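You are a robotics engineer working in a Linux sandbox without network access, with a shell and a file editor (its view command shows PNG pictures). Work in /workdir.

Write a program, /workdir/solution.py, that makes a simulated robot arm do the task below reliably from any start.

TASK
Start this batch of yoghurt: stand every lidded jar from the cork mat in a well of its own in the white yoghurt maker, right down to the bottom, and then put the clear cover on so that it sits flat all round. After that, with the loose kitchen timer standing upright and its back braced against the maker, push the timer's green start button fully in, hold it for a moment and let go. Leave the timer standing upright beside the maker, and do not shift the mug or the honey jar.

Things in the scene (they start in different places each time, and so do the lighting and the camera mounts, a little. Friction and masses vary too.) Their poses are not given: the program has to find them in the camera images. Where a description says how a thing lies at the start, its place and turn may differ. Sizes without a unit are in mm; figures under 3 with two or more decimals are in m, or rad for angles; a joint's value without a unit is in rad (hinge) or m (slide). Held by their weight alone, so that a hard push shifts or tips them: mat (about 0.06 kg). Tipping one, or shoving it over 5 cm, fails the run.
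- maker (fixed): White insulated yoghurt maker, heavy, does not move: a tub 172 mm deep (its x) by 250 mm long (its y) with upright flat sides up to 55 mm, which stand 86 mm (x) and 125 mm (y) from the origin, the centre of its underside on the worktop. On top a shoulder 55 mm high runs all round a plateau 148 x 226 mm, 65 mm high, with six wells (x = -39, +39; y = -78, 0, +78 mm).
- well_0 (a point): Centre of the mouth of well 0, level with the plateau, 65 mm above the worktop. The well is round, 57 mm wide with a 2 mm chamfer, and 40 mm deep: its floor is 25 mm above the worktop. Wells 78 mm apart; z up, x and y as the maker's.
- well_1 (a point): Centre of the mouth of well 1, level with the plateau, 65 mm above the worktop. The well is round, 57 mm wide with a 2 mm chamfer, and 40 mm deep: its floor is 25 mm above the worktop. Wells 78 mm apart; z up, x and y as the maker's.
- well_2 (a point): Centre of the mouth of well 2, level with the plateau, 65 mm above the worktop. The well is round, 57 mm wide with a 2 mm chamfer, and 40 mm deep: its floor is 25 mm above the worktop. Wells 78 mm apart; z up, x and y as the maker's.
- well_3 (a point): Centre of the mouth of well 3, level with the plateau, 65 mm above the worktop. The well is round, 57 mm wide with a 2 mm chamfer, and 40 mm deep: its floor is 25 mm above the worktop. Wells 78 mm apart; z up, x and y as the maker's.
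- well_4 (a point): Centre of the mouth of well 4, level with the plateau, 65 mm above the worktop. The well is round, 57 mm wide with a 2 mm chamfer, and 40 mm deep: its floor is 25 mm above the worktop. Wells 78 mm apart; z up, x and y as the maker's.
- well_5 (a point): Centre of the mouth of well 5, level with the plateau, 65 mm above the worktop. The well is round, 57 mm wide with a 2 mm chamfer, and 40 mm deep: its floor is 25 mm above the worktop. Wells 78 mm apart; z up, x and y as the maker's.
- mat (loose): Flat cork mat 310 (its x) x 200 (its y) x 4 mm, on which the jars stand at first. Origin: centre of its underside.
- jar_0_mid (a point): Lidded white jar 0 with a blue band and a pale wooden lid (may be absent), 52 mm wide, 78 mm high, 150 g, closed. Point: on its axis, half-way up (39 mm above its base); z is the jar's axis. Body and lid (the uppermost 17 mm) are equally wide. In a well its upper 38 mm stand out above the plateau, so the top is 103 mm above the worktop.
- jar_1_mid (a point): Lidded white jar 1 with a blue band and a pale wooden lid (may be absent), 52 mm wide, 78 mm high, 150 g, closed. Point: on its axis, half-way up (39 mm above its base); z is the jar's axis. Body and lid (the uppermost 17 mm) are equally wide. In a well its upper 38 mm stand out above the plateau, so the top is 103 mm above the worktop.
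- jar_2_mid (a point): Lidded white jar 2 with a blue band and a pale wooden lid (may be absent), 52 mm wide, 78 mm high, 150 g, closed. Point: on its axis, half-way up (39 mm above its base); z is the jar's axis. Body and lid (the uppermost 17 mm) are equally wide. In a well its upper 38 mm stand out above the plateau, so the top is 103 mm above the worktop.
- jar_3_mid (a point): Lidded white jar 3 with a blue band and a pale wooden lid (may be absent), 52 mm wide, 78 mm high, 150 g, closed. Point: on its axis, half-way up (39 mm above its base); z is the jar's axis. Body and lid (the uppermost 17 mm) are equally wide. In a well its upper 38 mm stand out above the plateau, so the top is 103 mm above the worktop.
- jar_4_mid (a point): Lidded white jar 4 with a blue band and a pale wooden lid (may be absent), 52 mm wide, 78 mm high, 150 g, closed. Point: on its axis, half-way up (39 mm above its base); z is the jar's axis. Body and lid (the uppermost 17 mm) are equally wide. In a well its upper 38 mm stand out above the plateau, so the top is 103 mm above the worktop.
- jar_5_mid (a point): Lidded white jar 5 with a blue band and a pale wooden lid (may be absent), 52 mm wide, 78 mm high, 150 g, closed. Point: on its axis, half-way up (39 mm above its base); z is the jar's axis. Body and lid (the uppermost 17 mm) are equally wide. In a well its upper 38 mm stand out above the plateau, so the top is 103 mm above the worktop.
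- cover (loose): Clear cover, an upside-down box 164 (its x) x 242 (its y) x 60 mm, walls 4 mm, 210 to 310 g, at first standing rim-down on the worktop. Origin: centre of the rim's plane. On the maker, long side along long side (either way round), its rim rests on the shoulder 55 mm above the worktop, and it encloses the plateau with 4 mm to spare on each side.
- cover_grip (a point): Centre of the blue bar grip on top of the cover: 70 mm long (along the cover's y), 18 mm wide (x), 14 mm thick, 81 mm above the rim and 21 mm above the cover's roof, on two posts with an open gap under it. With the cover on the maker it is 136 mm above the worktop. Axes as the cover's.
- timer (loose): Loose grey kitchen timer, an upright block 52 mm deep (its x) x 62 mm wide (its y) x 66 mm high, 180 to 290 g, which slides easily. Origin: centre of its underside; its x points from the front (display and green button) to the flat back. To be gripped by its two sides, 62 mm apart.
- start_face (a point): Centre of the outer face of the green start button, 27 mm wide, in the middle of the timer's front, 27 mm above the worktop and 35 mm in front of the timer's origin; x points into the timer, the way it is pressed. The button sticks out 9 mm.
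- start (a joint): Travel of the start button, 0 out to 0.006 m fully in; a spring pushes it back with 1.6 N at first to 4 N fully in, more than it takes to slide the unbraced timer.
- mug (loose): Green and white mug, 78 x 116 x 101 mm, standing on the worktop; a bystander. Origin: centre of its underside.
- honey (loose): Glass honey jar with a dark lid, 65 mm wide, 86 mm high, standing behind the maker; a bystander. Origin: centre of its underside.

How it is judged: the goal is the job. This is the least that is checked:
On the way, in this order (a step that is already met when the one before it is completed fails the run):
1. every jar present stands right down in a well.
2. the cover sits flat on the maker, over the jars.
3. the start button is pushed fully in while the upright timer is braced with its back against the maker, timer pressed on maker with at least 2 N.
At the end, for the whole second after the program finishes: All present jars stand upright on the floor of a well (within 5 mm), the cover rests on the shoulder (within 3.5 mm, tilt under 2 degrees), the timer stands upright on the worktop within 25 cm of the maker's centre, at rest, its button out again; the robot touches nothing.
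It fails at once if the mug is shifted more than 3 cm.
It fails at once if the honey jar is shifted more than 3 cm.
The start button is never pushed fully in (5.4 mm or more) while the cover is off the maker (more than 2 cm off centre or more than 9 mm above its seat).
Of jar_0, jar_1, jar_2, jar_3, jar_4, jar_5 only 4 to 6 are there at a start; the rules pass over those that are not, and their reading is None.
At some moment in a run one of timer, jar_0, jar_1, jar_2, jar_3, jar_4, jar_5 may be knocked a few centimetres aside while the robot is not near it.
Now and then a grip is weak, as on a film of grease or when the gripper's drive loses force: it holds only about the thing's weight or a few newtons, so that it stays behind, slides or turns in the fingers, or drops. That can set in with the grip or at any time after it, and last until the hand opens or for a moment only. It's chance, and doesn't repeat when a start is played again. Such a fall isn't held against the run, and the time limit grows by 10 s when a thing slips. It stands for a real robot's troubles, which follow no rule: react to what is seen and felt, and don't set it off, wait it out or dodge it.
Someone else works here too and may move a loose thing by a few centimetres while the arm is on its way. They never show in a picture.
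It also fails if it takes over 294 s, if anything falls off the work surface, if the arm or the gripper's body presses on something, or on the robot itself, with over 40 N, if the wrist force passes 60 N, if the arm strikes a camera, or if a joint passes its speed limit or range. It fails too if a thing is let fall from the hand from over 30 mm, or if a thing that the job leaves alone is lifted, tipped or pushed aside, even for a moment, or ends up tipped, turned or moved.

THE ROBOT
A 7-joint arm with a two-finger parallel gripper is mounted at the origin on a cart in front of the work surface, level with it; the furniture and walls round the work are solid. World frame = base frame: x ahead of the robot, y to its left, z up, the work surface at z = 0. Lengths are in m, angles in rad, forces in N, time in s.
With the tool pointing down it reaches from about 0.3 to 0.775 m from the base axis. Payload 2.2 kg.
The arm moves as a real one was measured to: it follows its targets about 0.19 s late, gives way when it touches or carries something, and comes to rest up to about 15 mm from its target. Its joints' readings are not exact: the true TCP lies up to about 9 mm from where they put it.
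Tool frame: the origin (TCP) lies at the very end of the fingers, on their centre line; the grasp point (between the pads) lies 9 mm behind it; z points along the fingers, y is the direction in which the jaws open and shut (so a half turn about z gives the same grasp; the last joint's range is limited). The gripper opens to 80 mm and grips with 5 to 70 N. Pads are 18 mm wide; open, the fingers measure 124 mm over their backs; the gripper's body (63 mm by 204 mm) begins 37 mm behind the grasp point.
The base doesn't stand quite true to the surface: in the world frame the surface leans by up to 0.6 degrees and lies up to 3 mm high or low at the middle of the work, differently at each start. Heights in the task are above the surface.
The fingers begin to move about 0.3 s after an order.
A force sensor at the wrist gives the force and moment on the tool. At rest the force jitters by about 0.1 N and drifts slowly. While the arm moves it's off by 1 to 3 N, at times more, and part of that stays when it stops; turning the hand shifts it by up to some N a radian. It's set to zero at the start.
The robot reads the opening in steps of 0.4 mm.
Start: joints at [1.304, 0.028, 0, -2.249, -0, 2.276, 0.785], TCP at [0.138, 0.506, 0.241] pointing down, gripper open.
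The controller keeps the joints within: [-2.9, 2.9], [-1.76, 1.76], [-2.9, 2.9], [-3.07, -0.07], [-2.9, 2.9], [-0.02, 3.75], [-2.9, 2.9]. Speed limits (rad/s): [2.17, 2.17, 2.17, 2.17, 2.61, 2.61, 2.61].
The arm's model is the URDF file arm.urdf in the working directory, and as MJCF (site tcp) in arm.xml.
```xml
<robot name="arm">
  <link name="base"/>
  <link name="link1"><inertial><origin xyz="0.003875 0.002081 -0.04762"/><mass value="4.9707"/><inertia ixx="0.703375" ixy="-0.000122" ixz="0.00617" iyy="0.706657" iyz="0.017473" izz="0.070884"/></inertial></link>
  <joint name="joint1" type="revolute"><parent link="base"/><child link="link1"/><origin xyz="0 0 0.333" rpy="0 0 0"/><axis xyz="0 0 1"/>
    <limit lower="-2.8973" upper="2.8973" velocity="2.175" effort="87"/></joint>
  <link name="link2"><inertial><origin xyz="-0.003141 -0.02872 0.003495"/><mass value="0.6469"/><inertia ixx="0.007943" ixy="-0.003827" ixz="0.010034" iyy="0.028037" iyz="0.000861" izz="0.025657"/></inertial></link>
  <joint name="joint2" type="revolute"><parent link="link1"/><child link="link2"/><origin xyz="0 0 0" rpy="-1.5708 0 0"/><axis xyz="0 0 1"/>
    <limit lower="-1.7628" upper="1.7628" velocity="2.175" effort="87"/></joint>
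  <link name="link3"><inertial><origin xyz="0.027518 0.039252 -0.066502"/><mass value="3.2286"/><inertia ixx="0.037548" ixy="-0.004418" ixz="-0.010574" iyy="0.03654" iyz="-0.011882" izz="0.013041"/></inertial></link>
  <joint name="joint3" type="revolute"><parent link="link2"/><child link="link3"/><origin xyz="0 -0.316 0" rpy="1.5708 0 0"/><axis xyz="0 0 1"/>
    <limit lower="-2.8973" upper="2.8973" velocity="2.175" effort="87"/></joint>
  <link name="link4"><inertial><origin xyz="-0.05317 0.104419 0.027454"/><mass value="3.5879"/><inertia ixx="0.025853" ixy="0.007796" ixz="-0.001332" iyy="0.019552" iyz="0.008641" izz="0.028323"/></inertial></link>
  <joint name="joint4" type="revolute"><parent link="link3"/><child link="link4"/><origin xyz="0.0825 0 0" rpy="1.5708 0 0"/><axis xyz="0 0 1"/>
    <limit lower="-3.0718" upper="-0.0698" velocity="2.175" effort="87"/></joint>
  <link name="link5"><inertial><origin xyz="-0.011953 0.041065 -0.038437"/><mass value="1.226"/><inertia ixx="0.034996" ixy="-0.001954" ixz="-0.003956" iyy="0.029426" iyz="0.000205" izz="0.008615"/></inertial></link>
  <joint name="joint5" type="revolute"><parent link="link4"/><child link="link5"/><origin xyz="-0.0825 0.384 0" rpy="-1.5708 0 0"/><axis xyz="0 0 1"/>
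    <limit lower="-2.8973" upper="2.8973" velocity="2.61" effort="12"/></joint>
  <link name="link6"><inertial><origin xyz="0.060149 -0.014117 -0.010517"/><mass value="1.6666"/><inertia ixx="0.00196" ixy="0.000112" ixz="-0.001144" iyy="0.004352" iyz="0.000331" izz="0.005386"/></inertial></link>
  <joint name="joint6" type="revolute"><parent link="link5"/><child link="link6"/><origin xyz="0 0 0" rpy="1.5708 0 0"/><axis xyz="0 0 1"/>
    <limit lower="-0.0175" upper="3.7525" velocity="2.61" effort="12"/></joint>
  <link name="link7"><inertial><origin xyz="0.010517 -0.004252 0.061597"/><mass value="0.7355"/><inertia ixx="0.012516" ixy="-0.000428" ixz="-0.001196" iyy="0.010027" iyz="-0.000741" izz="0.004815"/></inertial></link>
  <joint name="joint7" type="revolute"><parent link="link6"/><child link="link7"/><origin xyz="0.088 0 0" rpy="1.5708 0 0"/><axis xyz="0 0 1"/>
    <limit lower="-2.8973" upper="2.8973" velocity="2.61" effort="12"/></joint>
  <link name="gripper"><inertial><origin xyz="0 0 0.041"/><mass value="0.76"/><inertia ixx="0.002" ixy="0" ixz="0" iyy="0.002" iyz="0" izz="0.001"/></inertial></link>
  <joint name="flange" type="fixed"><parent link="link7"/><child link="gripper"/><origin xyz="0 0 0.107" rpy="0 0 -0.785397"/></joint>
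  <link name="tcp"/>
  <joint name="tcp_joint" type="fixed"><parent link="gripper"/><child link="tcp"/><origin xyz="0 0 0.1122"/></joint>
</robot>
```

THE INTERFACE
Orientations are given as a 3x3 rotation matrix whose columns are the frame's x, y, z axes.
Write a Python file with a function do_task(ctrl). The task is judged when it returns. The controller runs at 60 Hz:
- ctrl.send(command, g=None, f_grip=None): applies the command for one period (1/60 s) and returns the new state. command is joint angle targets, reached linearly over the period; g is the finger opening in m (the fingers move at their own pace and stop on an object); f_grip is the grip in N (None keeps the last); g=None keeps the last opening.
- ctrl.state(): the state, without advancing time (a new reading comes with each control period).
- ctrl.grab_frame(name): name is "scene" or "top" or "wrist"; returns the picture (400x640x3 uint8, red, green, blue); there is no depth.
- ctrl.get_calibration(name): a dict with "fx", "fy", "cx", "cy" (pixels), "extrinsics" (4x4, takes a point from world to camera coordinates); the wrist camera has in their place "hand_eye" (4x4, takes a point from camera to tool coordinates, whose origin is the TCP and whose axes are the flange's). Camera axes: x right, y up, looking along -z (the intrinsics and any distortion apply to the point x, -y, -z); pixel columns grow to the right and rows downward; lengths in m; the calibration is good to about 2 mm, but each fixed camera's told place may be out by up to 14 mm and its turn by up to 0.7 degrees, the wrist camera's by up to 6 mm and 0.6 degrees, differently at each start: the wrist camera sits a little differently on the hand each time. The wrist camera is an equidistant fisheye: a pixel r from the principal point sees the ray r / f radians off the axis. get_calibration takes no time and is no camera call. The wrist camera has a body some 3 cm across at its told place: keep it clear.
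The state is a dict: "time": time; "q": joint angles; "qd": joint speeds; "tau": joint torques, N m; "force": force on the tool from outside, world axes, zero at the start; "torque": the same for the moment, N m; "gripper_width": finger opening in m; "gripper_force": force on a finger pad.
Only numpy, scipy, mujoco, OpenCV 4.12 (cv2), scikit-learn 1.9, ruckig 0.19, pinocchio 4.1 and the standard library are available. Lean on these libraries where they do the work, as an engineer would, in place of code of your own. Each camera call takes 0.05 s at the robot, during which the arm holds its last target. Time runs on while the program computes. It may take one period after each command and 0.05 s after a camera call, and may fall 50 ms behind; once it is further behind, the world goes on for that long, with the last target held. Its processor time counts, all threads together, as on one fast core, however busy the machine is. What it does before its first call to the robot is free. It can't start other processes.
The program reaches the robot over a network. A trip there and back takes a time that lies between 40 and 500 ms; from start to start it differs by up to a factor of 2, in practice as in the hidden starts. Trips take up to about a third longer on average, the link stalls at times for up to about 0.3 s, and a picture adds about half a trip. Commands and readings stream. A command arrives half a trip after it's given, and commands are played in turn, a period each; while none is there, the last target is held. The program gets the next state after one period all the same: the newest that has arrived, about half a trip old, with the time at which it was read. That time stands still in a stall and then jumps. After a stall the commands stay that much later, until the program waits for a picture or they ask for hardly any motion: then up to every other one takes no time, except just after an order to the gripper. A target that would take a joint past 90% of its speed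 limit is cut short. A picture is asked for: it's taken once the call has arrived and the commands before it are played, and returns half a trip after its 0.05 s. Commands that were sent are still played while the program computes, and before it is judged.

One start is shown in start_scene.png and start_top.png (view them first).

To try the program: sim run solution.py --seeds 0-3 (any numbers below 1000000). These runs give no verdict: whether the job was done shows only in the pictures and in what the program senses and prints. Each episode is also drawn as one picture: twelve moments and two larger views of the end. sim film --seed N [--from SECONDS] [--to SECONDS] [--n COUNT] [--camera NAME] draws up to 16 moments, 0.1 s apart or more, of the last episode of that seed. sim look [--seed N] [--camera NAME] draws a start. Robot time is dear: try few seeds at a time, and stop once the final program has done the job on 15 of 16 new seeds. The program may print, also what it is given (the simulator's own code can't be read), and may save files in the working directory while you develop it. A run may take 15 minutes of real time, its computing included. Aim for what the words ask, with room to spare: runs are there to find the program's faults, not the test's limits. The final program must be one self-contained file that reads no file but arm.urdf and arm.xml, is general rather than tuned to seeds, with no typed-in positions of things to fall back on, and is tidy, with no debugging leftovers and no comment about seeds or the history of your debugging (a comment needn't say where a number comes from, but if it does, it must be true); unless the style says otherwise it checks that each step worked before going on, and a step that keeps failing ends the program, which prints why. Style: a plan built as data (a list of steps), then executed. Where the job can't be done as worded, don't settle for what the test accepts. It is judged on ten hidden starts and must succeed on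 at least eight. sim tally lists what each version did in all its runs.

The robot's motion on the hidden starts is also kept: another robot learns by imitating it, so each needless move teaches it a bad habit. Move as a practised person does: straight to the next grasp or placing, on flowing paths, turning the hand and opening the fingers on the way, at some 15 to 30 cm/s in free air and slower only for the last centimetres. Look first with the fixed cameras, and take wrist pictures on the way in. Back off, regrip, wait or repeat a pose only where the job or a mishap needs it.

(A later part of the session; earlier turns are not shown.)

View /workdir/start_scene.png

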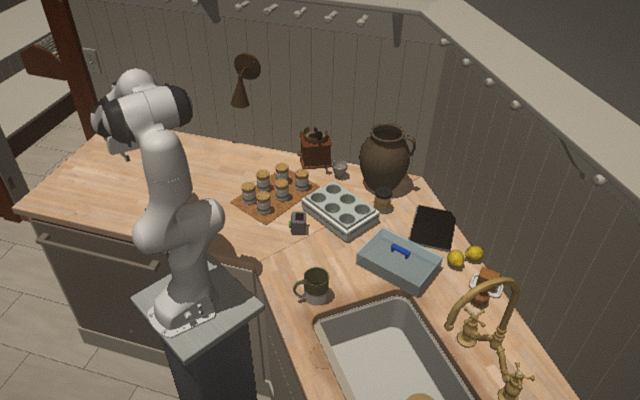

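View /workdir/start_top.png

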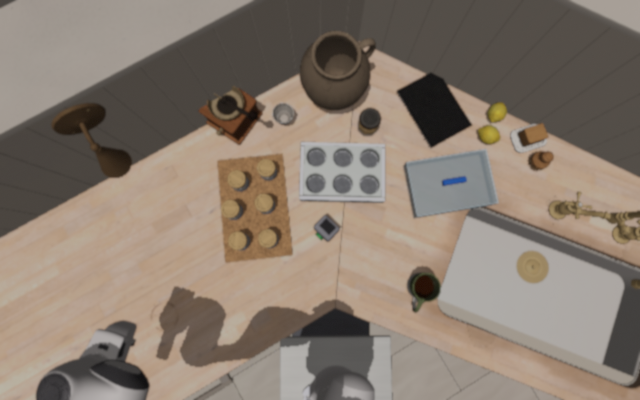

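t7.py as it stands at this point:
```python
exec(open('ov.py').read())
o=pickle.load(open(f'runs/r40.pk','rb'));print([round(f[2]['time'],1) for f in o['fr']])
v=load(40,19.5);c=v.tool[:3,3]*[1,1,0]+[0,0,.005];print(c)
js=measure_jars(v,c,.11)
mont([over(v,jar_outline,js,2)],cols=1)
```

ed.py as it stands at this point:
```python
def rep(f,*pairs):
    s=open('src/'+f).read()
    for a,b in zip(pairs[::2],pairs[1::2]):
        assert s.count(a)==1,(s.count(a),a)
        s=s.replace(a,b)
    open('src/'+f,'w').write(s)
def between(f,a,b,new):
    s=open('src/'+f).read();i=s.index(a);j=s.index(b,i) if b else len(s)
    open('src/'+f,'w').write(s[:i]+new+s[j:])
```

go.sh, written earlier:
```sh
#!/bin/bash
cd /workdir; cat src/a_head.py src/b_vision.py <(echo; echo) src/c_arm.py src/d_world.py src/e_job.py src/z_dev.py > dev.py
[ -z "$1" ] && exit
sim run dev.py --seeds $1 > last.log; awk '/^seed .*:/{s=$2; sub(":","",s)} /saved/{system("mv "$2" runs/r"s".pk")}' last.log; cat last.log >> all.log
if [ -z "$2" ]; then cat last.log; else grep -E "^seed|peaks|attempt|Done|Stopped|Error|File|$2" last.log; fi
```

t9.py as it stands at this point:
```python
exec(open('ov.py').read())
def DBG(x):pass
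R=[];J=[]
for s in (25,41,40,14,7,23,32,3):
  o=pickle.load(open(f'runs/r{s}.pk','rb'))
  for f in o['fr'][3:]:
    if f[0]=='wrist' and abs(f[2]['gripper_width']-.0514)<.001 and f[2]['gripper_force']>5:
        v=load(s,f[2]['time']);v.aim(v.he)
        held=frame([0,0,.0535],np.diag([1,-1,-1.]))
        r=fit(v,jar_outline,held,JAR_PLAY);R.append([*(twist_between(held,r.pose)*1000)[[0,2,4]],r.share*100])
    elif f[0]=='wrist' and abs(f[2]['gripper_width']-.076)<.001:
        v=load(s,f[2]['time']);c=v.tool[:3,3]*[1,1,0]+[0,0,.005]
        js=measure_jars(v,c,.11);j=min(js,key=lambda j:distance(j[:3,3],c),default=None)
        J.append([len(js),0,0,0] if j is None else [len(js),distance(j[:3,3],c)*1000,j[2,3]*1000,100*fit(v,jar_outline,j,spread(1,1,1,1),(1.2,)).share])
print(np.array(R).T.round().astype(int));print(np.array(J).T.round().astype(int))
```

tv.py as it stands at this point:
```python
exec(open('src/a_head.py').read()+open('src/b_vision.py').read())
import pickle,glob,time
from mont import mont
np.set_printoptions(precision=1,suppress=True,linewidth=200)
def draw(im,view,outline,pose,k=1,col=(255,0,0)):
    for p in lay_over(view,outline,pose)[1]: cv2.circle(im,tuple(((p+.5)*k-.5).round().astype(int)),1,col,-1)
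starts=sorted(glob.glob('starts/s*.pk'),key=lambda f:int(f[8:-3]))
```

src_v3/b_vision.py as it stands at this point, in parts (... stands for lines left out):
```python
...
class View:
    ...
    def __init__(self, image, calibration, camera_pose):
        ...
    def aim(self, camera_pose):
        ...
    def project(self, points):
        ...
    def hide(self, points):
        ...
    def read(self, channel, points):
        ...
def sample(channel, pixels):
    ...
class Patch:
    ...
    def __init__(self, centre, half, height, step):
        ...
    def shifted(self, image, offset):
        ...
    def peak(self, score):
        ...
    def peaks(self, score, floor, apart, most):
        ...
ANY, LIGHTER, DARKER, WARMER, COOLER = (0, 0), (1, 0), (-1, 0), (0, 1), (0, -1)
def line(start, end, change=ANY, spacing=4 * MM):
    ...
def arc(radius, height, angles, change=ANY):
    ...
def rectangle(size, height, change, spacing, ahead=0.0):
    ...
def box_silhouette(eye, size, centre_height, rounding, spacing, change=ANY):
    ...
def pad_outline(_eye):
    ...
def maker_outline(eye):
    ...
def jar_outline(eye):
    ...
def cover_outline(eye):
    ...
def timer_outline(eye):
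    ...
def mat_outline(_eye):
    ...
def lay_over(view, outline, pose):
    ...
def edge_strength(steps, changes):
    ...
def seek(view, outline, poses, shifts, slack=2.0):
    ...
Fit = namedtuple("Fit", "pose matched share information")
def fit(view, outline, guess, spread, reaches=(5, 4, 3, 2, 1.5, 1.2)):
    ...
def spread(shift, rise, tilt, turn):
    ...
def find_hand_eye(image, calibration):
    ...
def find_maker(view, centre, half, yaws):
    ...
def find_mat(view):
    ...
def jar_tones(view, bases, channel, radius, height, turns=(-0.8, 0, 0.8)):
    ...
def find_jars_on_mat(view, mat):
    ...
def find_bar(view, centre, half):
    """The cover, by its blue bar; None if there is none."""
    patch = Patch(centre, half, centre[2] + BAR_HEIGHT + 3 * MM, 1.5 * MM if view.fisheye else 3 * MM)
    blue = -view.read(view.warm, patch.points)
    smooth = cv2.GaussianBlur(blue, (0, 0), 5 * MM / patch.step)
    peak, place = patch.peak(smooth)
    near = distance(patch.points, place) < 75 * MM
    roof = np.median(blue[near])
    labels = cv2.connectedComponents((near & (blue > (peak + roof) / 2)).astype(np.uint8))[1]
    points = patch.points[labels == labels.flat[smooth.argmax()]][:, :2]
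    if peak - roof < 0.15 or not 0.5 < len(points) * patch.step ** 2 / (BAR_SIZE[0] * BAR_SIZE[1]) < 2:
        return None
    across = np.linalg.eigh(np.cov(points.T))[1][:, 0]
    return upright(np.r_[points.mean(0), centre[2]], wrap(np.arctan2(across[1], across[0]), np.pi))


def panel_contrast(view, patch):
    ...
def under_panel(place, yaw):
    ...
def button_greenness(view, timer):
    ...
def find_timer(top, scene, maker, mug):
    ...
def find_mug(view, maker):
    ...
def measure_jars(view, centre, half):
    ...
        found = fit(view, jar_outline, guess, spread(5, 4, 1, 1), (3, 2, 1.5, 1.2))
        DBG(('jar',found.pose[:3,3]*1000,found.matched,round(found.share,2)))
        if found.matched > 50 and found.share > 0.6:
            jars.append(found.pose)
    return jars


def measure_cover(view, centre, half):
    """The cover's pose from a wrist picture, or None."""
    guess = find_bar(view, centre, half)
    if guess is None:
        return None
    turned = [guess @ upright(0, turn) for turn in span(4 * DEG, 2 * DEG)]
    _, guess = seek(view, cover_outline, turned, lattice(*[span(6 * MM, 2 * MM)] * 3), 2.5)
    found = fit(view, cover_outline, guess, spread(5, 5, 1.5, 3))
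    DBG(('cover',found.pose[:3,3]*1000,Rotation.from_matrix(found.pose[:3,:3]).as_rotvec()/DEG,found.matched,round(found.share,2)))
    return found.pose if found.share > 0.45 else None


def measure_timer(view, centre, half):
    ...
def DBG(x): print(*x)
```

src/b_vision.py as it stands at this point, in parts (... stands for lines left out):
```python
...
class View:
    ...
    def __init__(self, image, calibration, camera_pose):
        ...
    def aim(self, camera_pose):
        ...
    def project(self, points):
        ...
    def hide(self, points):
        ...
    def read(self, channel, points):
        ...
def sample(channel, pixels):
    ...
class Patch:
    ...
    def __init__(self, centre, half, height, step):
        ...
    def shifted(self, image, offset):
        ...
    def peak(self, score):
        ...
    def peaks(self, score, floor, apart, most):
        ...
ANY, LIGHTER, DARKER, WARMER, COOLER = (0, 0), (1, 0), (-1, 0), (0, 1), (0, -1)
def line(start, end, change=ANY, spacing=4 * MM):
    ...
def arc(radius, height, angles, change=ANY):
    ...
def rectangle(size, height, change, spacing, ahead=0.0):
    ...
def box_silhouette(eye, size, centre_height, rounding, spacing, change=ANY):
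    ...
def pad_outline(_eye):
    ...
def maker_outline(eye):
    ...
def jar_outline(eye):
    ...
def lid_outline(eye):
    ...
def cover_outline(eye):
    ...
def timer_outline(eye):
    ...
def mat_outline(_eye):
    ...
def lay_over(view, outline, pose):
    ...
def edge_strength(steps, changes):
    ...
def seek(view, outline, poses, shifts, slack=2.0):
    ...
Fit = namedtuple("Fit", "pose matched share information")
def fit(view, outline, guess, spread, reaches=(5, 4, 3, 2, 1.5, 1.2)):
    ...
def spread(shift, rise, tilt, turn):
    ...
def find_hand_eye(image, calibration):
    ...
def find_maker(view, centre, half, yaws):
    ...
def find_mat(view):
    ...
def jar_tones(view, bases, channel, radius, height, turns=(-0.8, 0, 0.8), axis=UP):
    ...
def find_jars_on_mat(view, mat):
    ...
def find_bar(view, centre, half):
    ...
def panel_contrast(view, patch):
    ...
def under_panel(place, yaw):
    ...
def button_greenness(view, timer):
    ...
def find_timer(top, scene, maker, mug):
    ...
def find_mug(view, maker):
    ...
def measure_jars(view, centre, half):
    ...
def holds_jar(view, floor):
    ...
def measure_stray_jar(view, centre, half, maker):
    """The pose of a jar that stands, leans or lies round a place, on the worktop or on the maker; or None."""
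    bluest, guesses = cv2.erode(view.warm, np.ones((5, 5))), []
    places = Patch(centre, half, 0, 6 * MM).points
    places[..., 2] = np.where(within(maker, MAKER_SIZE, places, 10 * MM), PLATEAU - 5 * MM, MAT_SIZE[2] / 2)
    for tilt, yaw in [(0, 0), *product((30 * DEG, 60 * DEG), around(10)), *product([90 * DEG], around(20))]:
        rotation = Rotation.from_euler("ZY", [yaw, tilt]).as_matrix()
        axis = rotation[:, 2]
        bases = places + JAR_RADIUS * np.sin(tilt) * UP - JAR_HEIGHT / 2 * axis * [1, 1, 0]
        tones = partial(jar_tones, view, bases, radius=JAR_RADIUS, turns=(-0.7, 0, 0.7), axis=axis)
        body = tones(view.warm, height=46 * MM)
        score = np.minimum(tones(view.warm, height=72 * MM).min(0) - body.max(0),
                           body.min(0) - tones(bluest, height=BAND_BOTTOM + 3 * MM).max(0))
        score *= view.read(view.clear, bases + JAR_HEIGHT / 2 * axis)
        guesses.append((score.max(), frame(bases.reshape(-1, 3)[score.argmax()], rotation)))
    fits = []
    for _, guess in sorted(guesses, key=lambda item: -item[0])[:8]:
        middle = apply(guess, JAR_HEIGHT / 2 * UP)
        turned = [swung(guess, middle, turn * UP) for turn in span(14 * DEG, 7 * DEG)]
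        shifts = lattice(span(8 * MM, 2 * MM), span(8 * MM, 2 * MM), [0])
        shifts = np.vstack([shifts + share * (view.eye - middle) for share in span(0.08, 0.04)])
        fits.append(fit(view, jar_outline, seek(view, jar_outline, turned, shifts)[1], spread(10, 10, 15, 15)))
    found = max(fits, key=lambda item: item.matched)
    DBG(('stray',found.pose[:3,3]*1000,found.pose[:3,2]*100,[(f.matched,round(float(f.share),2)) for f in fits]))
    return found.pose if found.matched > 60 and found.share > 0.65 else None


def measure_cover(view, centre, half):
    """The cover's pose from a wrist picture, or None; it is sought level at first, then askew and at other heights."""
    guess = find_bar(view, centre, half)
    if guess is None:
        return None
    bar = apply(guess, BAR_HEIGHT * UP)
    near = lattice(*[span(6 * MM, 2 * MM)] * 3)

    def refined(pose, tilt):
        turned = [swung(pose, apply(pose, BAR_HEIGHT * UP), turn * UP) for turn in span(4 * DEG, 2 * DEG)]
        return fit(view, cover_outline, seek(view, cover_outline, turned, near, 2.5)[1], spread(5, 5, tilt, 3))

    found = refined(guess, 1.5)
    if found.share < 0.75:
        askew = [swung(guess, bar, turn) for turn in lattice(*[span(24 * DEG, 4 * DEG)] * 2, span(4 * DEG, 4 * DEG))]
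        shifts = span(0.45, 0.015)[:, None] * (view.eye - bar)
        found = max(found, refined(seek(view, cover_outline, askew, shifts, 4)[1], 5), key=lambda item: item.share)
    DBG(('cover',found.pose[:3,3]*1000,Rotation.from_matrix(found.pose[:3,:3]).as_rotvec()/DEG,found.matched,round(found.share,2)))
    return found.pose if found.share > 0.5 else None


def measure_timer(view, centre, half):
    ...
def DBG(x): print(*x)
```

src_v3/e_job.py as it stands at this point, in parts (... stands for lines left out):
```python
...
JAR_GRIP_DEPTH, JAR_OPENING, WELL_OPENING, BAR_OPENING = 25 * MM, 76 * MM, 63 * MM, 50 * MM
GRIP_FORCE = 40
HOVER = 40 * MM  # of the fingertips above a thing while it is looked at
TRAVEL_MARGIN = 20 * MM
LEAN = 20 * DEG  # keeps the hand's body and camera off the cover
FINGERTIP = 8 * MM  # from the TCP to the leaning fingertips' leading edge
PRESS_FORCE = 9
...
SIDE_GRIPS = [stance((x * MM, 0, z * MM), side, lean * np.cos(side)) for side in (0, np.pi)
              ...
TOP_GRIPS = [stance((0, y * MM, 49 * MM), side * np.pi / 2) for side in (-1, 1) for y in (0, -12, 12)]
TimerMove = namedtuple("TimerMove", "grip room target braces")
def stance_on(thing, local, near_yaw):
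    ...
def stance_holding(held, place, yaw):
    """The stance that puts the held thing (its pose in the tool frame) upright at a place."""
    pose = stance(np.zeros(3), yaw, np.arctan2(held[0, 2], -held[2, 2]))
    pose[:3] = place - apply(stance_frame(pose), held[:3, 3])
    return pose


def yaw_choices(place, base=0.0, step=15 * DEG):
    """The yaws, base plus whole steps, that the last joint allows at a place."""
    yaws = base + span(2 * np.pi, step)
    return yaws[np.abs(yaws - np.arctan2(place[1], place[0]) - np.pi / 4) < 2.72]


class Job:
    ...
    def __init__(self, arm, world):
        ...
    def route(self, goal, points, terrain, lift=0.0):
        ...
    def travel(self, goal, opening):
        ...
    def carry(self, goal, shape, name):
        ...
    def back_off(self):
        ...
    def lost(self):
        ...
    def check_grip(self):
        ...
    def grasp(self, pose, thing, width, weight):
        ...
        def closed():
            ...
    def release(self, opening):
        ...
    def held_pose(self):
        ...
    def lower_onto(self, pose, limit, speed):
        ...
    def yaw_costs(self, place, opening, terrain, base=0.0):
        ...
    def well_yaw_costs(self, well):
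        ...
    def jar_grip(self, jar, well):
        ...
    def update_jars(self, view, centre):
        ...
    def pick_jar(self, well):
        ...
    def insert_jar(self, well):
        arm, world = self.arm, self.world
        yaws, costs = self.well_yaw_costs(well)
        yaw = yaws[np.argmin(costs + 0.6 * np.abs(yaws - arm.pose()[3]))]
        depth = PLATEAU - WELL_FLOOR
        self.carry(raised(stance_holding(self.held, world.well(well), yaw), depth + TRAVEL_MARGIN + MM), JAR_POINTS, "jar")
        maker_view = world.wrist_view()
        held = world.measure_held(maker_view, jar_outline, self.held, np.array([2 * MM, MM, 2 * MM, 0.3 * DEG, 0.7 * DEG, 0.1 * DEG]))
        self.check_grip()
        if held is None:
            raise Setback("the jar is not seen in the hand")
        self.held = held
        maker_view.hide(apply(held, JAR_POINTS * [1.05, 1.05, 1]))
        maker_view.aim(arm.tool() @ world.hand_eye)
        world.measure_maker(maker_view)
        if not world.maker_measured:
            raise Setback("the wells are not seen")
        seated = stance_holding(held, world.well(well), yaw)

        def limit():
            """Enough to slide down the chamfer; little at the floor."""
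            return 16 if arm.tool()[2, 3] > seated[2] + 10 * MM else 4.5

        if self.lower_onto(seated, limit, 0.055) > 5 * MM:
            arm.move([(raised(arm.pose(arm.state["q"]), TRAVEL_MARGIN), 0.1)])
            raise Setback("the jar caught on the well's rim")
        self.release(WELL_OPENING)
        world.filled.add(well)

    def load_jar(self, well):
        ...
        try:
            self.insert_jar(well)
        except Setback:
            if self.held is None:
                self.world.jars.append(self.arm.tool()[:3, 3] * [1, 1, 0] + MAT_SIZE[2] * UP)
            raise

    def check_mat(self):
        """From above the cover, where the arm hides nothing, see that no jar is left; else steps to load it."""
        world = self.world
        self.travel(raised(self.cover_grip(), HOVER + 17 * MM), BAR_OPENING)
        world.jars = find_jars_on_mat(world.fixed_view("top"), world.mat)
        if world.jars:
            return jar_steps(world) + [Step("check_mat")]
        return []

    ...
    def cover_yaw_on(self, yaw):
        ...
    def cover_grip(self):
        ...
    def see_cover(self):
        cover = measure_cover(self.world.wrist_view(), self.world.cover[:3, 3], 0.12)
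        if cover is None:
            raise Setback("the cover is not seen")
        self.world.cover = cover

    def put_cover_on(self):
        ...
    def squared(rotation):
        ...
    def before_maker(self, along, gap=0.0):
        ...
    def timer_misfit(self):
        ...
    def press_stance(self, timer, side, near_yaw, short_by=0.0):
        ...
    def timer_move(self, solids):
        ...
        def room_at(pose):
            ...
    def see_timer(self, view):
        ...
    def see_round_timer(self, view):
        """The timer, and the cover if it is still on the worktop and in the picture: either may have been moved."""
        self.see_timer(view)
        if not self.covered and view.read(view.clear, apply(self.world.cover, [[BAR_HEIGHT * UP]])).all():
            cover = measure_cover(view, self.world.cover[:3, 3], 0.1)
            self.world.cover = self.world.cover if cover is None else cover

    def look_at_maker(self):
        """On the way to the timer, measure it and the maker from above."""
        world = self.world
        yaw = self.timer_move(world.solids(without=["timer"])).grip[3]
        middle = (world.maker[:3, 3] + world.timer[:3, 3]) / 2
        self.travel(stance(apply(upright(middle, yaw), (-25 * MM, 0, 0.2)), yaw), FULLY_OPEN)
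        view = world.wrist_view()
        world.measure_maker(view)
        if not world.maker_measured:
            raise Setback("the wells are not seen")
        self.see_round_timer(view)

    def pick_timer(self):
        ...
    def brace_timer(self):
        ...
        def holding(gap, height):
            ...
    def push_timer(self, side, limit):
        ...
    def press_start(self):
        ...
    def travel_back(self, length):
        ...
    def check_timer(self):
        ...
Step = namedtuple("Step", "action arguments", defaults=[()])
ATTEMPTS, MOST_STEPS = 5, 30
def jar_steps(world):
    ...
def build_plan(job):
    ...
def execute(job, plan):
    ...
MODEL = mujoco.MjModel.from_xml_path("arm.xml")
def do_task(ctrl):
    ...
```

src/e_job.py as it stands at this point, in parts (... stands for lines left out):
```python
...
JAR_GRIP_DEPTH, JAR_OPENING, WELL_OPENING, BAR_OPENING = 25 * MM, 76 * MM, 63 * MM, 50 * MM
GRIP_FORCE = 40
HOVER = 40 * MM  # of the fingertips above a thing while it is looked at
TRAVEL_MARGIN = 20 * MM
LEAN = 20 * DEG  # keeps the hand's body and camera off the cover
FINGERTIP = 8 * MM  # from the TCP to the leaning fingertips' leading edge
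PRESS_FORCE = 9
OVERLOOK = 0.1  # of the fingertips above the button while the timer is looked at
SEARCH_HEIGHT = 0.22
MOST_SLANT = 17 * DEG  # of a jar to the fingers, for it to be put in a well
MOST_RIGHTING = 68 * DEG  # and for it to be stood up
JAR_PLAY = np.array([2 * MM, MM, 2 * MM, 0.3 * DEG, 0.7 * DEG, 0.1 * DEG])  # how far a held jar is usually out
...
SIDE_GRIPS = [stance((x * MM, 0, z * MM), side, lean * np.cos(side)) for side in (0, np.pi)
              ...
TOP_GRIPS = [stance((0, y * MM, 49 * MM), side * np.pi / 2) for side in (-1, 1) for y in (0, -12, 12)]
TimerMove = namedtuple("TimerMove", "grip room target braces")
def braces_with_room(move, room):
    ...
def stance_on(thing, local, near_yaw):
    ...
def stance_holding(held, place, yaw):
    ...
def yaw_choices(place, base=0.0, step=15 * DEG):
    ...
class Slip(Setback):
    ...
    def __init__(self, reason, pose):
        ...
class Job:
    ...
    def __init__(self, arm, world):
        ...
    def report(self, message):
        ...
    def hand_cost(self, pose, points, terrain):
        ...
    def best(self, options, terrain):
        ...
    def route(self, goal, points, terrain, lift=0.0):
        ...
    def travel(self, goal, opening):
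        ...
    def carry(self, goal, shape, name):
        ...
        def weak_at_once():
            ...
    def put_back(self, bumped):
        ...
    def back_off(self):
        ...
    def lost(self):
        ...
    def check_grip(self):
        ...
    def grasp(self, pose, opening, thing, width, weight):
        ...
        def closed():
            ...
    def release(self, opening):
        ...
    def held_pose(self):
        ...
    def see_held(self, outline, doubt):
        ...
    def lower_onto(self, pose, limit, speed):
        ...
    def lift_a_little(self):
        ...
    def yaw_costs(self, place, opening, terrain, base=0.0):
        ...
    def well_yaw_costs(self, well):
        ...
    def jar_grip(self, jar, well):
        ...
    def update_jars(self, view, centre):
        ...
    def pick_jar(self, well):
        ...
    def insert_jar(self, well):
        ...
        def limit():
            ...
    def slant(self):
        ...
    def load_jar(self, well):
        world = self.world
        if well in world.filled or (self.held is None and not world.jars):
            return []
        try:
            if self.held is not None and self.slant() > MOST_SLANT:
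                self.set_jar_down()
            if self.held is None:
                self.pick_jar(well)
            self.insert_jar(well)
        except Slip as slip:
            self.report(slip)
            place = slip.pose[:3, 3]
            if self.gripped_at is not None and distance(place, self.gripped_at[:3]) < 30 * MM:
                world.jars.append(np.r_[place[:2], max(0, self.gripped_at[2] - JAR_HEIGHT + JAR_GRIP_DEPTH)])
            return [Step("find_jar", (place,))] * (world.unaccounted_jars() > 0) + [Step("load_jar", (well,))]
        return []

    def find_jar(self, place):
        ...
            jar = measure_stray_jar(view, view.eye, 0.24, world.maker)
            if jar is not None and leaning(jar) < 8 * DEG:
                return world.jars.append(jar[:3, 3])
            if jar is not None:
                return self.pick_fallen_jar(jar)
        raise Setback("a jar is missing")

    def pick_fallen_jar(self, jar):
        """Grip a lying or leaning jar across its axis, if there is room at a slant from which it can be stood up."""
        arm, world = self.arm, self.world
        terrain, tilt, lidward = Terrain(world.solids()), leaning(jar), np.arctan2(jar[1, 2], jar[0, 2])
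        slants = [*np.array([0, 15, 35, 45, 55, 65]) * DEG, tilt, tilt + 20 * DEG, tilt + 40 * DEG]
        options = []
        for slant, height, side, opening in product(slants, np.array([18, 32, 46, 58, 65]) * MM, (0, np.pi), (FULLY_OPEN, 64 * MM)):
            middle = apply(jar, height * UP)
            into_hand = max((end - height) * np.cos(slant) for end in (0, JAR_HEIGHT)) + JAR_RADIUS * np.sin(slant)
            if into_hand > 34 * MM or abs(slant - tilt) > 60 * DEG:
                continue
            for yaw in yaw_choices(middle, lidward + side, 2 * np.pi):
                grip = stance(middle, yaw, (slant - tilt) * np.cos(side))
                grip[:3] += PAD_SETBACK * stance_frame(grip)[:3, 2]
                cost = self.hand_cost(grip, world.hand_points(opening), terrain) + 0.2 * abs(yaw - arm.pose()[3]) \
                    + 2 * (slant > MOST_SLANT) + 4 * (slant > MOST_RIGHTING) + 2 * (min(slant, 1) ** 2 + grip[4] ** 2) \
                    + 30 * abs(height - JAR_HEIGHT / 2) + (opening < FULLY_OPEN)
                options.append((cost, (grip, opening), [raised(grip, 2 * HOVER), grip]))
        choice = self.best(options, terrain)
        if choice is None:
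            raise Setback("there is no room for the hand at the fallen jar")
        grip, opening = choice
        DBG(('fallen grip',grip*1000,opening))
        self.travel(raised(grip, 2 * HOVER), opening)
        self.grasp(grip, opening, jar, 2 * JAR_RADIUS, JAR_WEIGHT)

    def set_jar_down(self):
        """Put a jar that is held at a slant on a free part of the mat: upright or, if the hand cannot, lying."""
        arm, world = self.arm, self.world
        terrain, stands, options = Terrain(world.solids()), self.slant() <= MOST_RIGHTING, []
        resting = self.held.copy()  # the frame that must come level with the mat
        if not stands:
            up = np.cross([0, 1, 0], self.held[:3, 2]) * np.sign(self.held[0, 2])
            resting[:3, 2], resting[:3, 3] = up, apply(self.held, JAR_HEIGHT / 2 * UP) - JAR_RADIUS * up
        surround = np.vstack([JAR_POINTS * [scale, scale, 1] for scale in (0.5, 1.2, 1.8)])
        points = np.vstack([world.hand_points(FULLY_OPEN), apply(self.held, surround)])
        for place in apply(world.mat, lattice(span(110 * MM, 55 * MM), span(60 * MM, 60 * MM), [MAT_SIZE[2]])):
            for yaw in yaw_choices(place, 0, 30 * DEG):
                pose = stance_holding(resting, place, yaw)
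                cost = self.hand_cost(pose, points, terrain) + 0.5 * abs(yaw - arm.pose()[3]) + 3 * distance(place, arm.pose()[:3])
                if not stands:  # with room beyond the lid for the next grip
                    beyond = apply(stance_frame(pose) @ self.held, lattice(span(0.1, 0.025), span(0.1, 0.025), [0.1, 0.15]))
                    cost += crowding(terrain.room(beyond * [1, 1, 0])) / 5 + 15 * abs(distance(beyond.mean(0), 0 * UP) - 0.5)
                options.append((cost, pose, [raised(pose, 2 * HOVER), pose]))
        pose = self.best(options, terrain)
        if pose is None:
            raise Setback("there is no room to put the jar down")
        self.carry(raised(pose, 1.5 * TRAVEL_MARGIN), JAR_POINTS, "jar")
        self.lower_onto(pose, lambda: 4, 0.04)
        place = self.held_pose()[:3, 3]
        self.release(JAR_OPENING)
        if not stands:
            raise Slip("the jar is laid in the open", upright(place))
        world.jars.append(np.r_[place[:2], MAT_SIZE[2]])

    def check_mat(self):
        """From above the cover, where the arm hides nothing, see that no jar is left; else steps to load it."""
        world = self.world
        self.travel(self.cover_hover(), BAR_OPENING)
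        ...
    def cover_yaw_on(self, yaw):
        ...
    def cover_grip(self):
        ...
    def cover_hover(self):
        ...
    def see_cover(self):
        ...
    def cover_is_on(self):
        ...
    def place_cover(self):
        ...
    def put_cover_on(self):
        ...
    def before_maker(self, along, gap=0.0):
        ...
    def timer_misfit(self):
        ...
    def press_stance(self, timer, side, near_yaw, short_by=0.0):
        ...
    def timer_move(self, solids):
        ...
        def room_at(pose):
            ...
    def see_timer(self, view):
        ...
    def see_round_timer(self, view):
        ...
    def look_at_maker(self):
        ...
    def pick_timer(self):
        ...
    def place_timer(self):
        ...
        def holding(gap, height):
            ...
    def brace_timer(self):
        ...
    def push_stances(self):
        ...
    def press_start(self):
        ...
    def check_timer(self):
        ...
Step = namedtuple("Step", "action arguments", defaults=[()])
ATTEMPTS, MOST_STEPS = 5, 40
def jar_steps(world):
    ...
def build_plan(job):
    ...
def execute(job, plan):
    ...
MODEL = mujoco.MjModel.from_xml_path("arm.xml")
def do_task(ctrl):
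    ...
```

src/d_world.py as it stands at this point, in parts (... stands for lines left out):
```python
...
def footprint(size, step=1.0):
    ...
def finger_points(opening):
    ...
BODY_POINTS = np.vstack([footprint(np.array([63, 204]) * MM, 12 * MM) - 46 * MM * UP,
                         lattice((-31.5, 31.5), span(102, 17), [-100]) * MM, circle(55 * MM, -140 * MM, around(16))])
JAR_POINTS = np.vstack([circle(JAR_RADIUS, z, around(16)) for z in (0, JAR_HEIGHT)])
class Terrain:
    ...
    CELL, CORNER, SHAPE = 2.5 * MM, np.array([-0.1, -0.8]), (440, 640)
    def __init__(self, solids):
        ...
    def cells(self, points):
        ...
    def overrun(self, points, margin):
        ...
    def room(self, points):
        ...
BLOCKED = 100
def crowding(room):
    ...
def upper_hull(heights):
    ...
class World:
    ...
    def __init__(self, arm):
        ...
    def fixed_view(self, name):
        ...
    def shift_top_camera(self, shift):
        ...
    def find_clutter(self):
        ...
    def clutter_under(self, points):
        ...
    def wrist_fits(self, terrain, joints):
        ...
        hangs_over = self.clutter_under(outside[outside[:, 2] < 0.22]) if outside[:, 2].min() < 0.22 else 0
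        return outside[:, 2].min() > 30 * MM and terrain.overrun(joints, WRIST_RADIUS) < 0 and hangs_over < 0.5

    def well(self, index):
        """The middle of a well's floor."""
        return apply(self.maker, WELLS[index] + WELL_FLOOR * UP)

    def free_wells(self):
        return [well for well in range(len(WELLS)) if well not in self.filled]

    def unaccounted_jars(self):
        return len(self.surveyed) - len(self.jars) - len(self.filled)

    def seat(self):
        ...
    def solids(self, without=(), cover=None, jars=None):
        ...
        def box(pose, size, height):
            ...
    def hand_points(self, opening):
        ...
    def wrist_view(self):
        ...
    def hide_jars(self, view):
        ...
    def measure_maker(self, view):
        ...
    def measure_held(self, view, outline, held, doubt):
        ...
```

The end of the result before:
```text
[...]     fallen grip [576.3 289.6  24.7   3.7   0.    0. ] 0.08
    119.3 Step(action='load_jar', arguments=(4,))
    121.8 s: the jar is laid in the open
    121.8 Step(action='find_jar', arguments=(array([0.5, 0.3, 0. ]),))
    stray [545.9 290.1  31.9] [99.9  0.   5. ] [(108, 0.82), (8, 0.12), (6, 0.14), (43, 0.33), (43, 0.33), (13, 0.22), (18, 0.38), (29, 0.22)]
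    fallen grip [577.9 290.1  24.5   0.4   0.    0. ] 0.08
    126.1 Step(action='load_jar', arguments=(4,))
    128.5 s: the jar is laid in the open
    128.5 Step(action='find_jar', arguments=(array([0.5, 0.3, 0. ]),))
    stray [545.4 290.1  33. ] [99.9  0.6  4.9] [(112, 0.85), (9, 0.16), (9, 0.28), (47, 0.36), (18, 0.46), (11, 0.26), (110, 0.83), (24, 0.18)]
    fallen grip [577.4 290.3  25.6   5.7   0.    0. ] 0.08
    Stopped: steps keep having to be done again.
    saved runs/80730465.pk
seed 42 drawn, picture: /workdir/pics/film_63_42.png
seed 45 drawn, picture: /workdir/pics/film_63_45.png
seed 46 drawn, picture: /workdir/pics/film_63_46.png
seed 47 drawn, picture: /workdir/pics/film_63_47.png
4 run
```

```bash
cd /workdir && cat > t7.py <<'E'
exec(open('ov.py').read())
ims=[]
for s,a,b in ((42,6,13.6),(45,72,75.5)):
  o=pickle.load(open(f'runs/r{s}.pk','rb'))
  for f in o['fr']:
    if a<f[2]['time']<b: print(s,f[2]['time']);ims.append(np.clip(f[1]*1.3,0,255).astype('uint8'))
mont(ims[:6],cols=3)
E
python t7.py
```

View /workdir/m.png

```text
42 7.8833
42 9.3083
42 11.575
42 13.575
45 73.85
45 74.6083
45 75.3667
```

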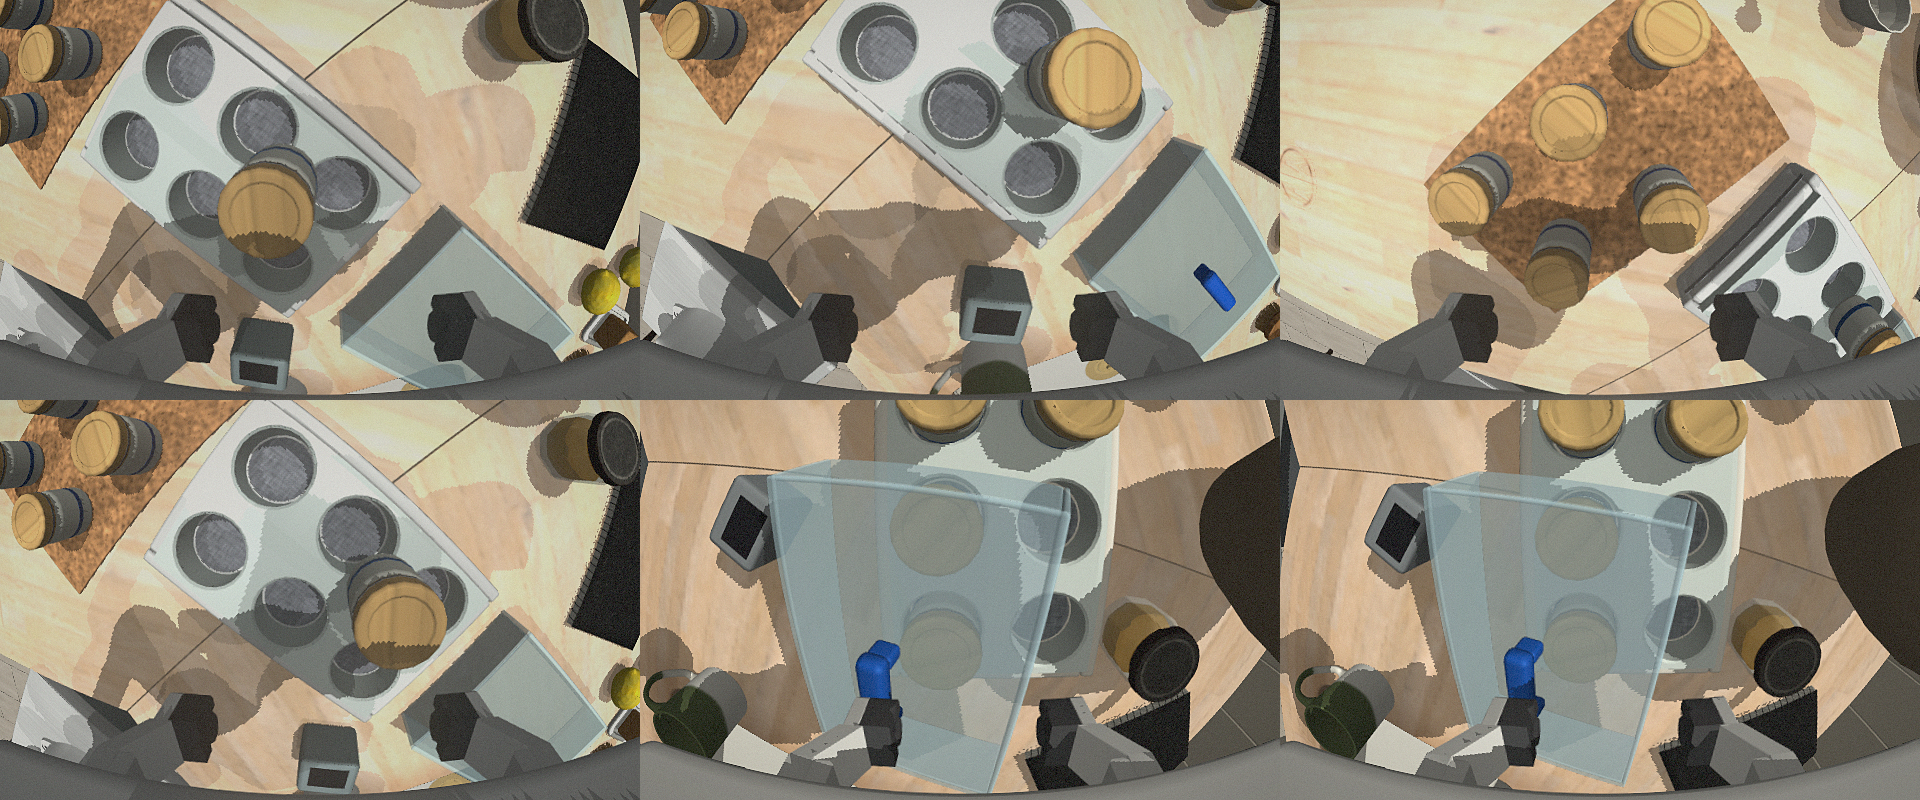

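```bash
cd /workdir && python - <<'E'
from ed import *
rep('b_vision.py','''    if peak - roof < 0.15 or not 0.5 < len(points) * patch.step ** 2 / (BAR_SIZE[0] * BAR_SIZE[1]) < 2:''',
'''    if peak - roof < 0.15 or not 0.2 < len(points) * patch.step ** 2 / (BAR_SIZE[0] * BAR_SIZE[1]) < 4:''',
'''def measure_cover(view, centre, half):
    """The cover's pose from a wrist picture, or None; it is sought level at first, then askew and at other heights."""
    guess = find_bar(view, centre, half)
    if guess is None:
        return None
''','''def measure_cover(view, guess):
    """The cover's pose from a wrist picture, or None; it is sought level at first, then askew and at other heights."""
    if guess is None:
        return None
''',
'span(24 * DEG, 4 * DEG)] * 2','span(28 * DEG, 4 * DEG)] * 2',
'''    bluest, guesses =''','''    for level in (MAT_SIZE[2], PLATEAU):
        for jar in measure_jars(view, np.r_[centre[:2], level], 0.75 * half):
            if not within(maker, MAKER_SIZE, jar[:3, 3]) or jar[2, 3] > MAKER_SIZE[2]:
                return jar
    bluest, guesses =''')
rep('e_job.py','''        cover = measure_cover(self.world.wrist_view(), self.world.cover[:3, 3], 0.12)
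        if cover is None:
            self.world.cover[2, 3] += 20 * MM  # the next look is from higher up
            raise''','''        view, known = self.world.wrist_view(), self.world.cover
        guess = find_bar(view, known[:3, 3], 0.14)
        cover = measure_cover(view, guess)
        if cover is None:  # the next look is from higher up, and from over whatever showed of the bar
            self.world.cover = upright((known if guess is None else guess)[:3, 3] + 20 * MM * UP, heading(known))
            raise''',
'measure_cover(view, self.world.cover[:3, 3], 0.1)','measure_cover(view, find_bar(view, self.world.cover[:3, 3], 0.1))',
'''            view = world.wrist_view()
            world.filled |=''','''            view = world.wrist_view()
            if not world.maker_measured:
                world.measure_maker(view)
            world.filled |=''',
'''            if self.gripped_at is not None and distance(place, self.gripped_at[:3]) < 30 * MM:''',
'''            if self.gripped_at is not None and distance(place, self.gripped_at[:3]) < 30 * MM and leaning(slip.pose) < 8 * DEG:''',
'''max(0, self.gripped_at[2] - JAR_HEIGHT + JAR_GRIP_DEPTH)''','''self.gripped_at[2] - JAR_HEIGHT + JAR_GRIP_DEPTH''',
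'''def yaw_choices(''','''def stance_across(jar, height, slant, side):
    """The stance for gripping a leaning jar at a height along it, the fingers at a slant to it; side is 0 or pi."""
    middle = apply(jar, height * UP)
    yaw = np.arctan2(middle[1], middle[0]) + np.pi / 4
    yaw += wrap(np.arctan2(jar[1, 2], jar[0, 2]) + side - yaw)
    pose = stance(middle, yaw, (slant - leaning(jar)) * np.cos(side))
    pose[:3] += PAD_SETBACK * stance_frame(pose)[:3, 2]
    return pose


def yaw_choices(''')
between('e_job.py','    def pick_fallen_jar','    def check_mat','''    def pick_fallen_jar(self, jar):
        """Grip a lying or leaning jar across its axis, if there is room at a slant from which it can be stood up."""
        arm, world = self.arm, self.world
        terrain, tilt, options = Terrain(world.solids()), leaning(jar), []
        slants = [*np.array([0, 15, 35, 45, 55, 65]) * DEG, tilt, tilt + 20 * DEG, tilt + 40 * DEG]
        heights = np.array([18, 32, 46, 58, 65]) * MM
        for slant, height, side, opening in product(slants, heights, (0, np.pi), (FULLY_OPEN, WELL_OPENING)):
            into_hand = max((end - height) * np.cos(slant) for end in (0, JAR_HEIGHT)) + JAR_RADIUS * np.sin(slant)
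            if into_hand < 34 * MM and abs(slant - tilt) < 60 * DEG:
                grip = stance_across(jar, height, slant, side)
                cost = self.hand_cost(grip, world.hand_points(opening), terrain) + 0.2 * abs(grip[3] - arm.pose()[3]) \\
                    + 2 * (slant > MOST_SLANT) + 8 * (slant > MOST_RIGHTING) + 2 * (min(slant, 1) ** 2 + grip[4] ** 2) \\
                    + 30 * abs(height - JAR_HEIGHT / 2) + (opening < FULLY_OPEN)
                options.append((cost, (grip, opening), [raised(grip, 2 * HOVER), grip]))
        choice = self.best(options, terrain)
        if choice is None:
            raise Setback("there is no room for the hand at the fallen jar")
        grip, opening = choice
        DBG(('fallen grip',grip*1000,opening))
        self.travel(raised(grip, 2 * HOVER), opening)
        self.grasp(grip, opening, jar, 2 * JAR_RADIUS, JAR_WEIGHT)

    def set_jar_down(self):
        """Put down a jar that is held at a slant: upright or, if the hand cannot, lying where it can be stood up."""
        arm, world = self.arm, self.world
        terrain, stands, options = Terrain(world.solids()), self.slant() <= MOST_RIGHTING, []
        resting = self.held.copy()  # the frame that must come level with the ground
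        if not stands:
            up = np.cross([0, 1, 0], self.held[:3, 2]) * np.sign(self.held[0, 2])
            resting[:3, 2], resting[:3, 3] = up, apply(self.held, JAR_HEIGHT / 2 * UP) - JAR_RADIUS * up
        hand = world.hand_points(FULLY_OPEN)
        points = np.vstack([hand, *(apply(self.held, JAR_POINTS * [scale, scale, 1]) for scale in (0.5, 1.2, 1.8))])
        now = arm.pose()
        for place in world.open_places():
            for yaw in yaw_choices(place, 0, 30 * DEG):
                pose = stance_holding(resting, place, yaw)
                cost = self.hand_cost(pose, points, terrain) + 0.5 * abs(yaw - now[3]) + 3 * distance(place, now[:3])
                poses = [raised(pose, 2 * HOVER), pose]
                if not stands and cost < BLOCKED:
                    poses.append(stance_across(stance_frame(pose) @ self.held, 58 * MM, 55 * DEG, np.pi * (self.held[0, 2] < 0)))
                    cost += 3 * self.hand_cost(poses[-1], hand, terrain)
                options.append((cost, pose, poses))
        pose = self.best(options, terrain)
        if pose is None:
            raise Setback("there is no room to put the jar down")
        self.carry(raised(pose, 1.5 * TRAVEL_MARGIN), JAR_POINTS, "jar")
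        self.lower_onto(pose, lambda: 4, 0.04)
        jar = stance_frame(pose) @ self.held
        self.release(JAR_OPENING)
        if not stands:
            raise Slip("the jar is laid in the open", jar)
        world.jars.append(jar[:3, 3])

''')
rep('d_world.py','''    def free_wells(self):''','''    def open_places(self):
        """Places between the robot, the mat and the maker where a jar would be wholly on or wholly off the mat."""
        bearings = np.linspace(*(np.arctan2(pose[1, 3], pose[0, 3]) for pose in (self.maker, self.mat)), 7)
        places = np.vstack([circle(radius, 0, np.r_[bearings, 2 * bearings[-1] - bearings[-2]])
                            for radius in (0.4, 0.45, 0.5, 0.55, 0.6)])
        on_mat = within(self.mat, MAT_SIZE, places, -35 * MM)
        places[on_mat, 2] = MAT_SIZE[2]
        return places[on_mat | ~within(self.mat, MAT_SIZE, places, 35 * MM)]

    def free_wells(self):''')
E
./go.sh; cat > t7.py <<'E'
exec(open('ov.py').read())
import time
mk=upright((.555,-.05,0),.06)
for t in (7.88,9.3,13.5):
    v=load(42,t);t0=time.time();print(measure_stray_jar(v,v.eye,.24,mk) is not None,time.time()-t0)
ims=[]
for t in (73.85,74.6,75.4,76.1):
    v=load(45,t);t0=time.time();g=find_bar(v,np.r_[v.tool[:2,3],v.tool[2,3]-.128],.14);print(None if g is None else g[:3,3]*1000)
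    p=measure_cover(v,g);print(time.time()-t0);ims.append(over(v,cover_outline,[p],1))
mont(ims,cols=2)
E
python t7.py
```

```text
jar [573.2 -88.4  15.7] 70 0.53
jar [525.9  87.3  -0.3] 24 0.18
jar [473.7  93.3  -4.2] 22 0.17
jar [585.3  89.8   7.2] 18 0.16
jar [ 794.8 -128.     3.6] 26 0.21
jar [ 567.7 -198.4    4.8] 18 0.14
jar [536.  112.7  60.1] 61 0.48
jar [583.9 -86.6  72.3] 108 0.82
jar [545.5  51.7  68.9] 26 0.2
jar [619.3  45.3  73.1] 11 0.12
jar [476.9  56.6  65.1] 23 0.17
jar [498.2 -30.5  68.3] 16 0.12
True 0.20722293853759766
jar [595.1 -88.9  15.1] 70 0.53
jar [458.7  92.2   7.7] 16 0.12
jar [406.2 111.9  -2. ] 16 0.12
jar [472.  -86.8  -2.4] 16 0.12
jar [446.8 -47.   -2.6] 21 0.16
jar [ 481.7 -195.1    6.5] 16 0.12
jar [432.6 139.2  60.2] 53 0.43
jar [480.1  67.   57.8] 14 0.12
jar [588.4 -79.5  65.8] 35 0.27
jar [427.1  76.5  73.3] 12 0.09
jar [467.4 -57.5  69.6] 24 0.18
jar [ 404.3 -203.5   74.3] 25 0.24
stray [417.5 176.3   7.9] [ -2.1   1.5 100. ] [(114, 0.9), (117, 0.92), (33, 0.25), (30, 0.23), (30, 0.27), (83, 0.68), (27, 0.25), (32, 0.26)]
True 0.6909363269805908
jar [ 581.5 -104.3   12.8] 42 0.32
jar [518.2 150.9   7.9] 122 0.92
jar [494.8 101.2   8.3] 29 0.22
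jar [564.7  95.1  -0.2] 22 0.17
jar [418.8 175.7   8.1] 122 0.92
jar [432.2  99.9   7.6] 15 0.11
True 0.08857464790344238
[ 569.2 -111.    63.8]
cover [576.5 -99.   39. ] [ 29.2  -9.2 -12.3] 89 0.27
3.097707986831665
[ 573.6 -102.3   85.1]
cover [ 587.  -107.1   56. ] [ 12.6 -15.9   0.7] 97 0.31
3.0340898036956787
[ 576.6 -101.3  104.6]
cover [ 585.8 -125.    50.7] [ 11.5 -14.4   0.4] 139 0.44
2.522670030593872
[578.8 -95.4 124.9]
cover [ 569.9 -134.8   70. ] [-1.3 -0.7 -0.8] 118 0.4
1.9370732307434082
```

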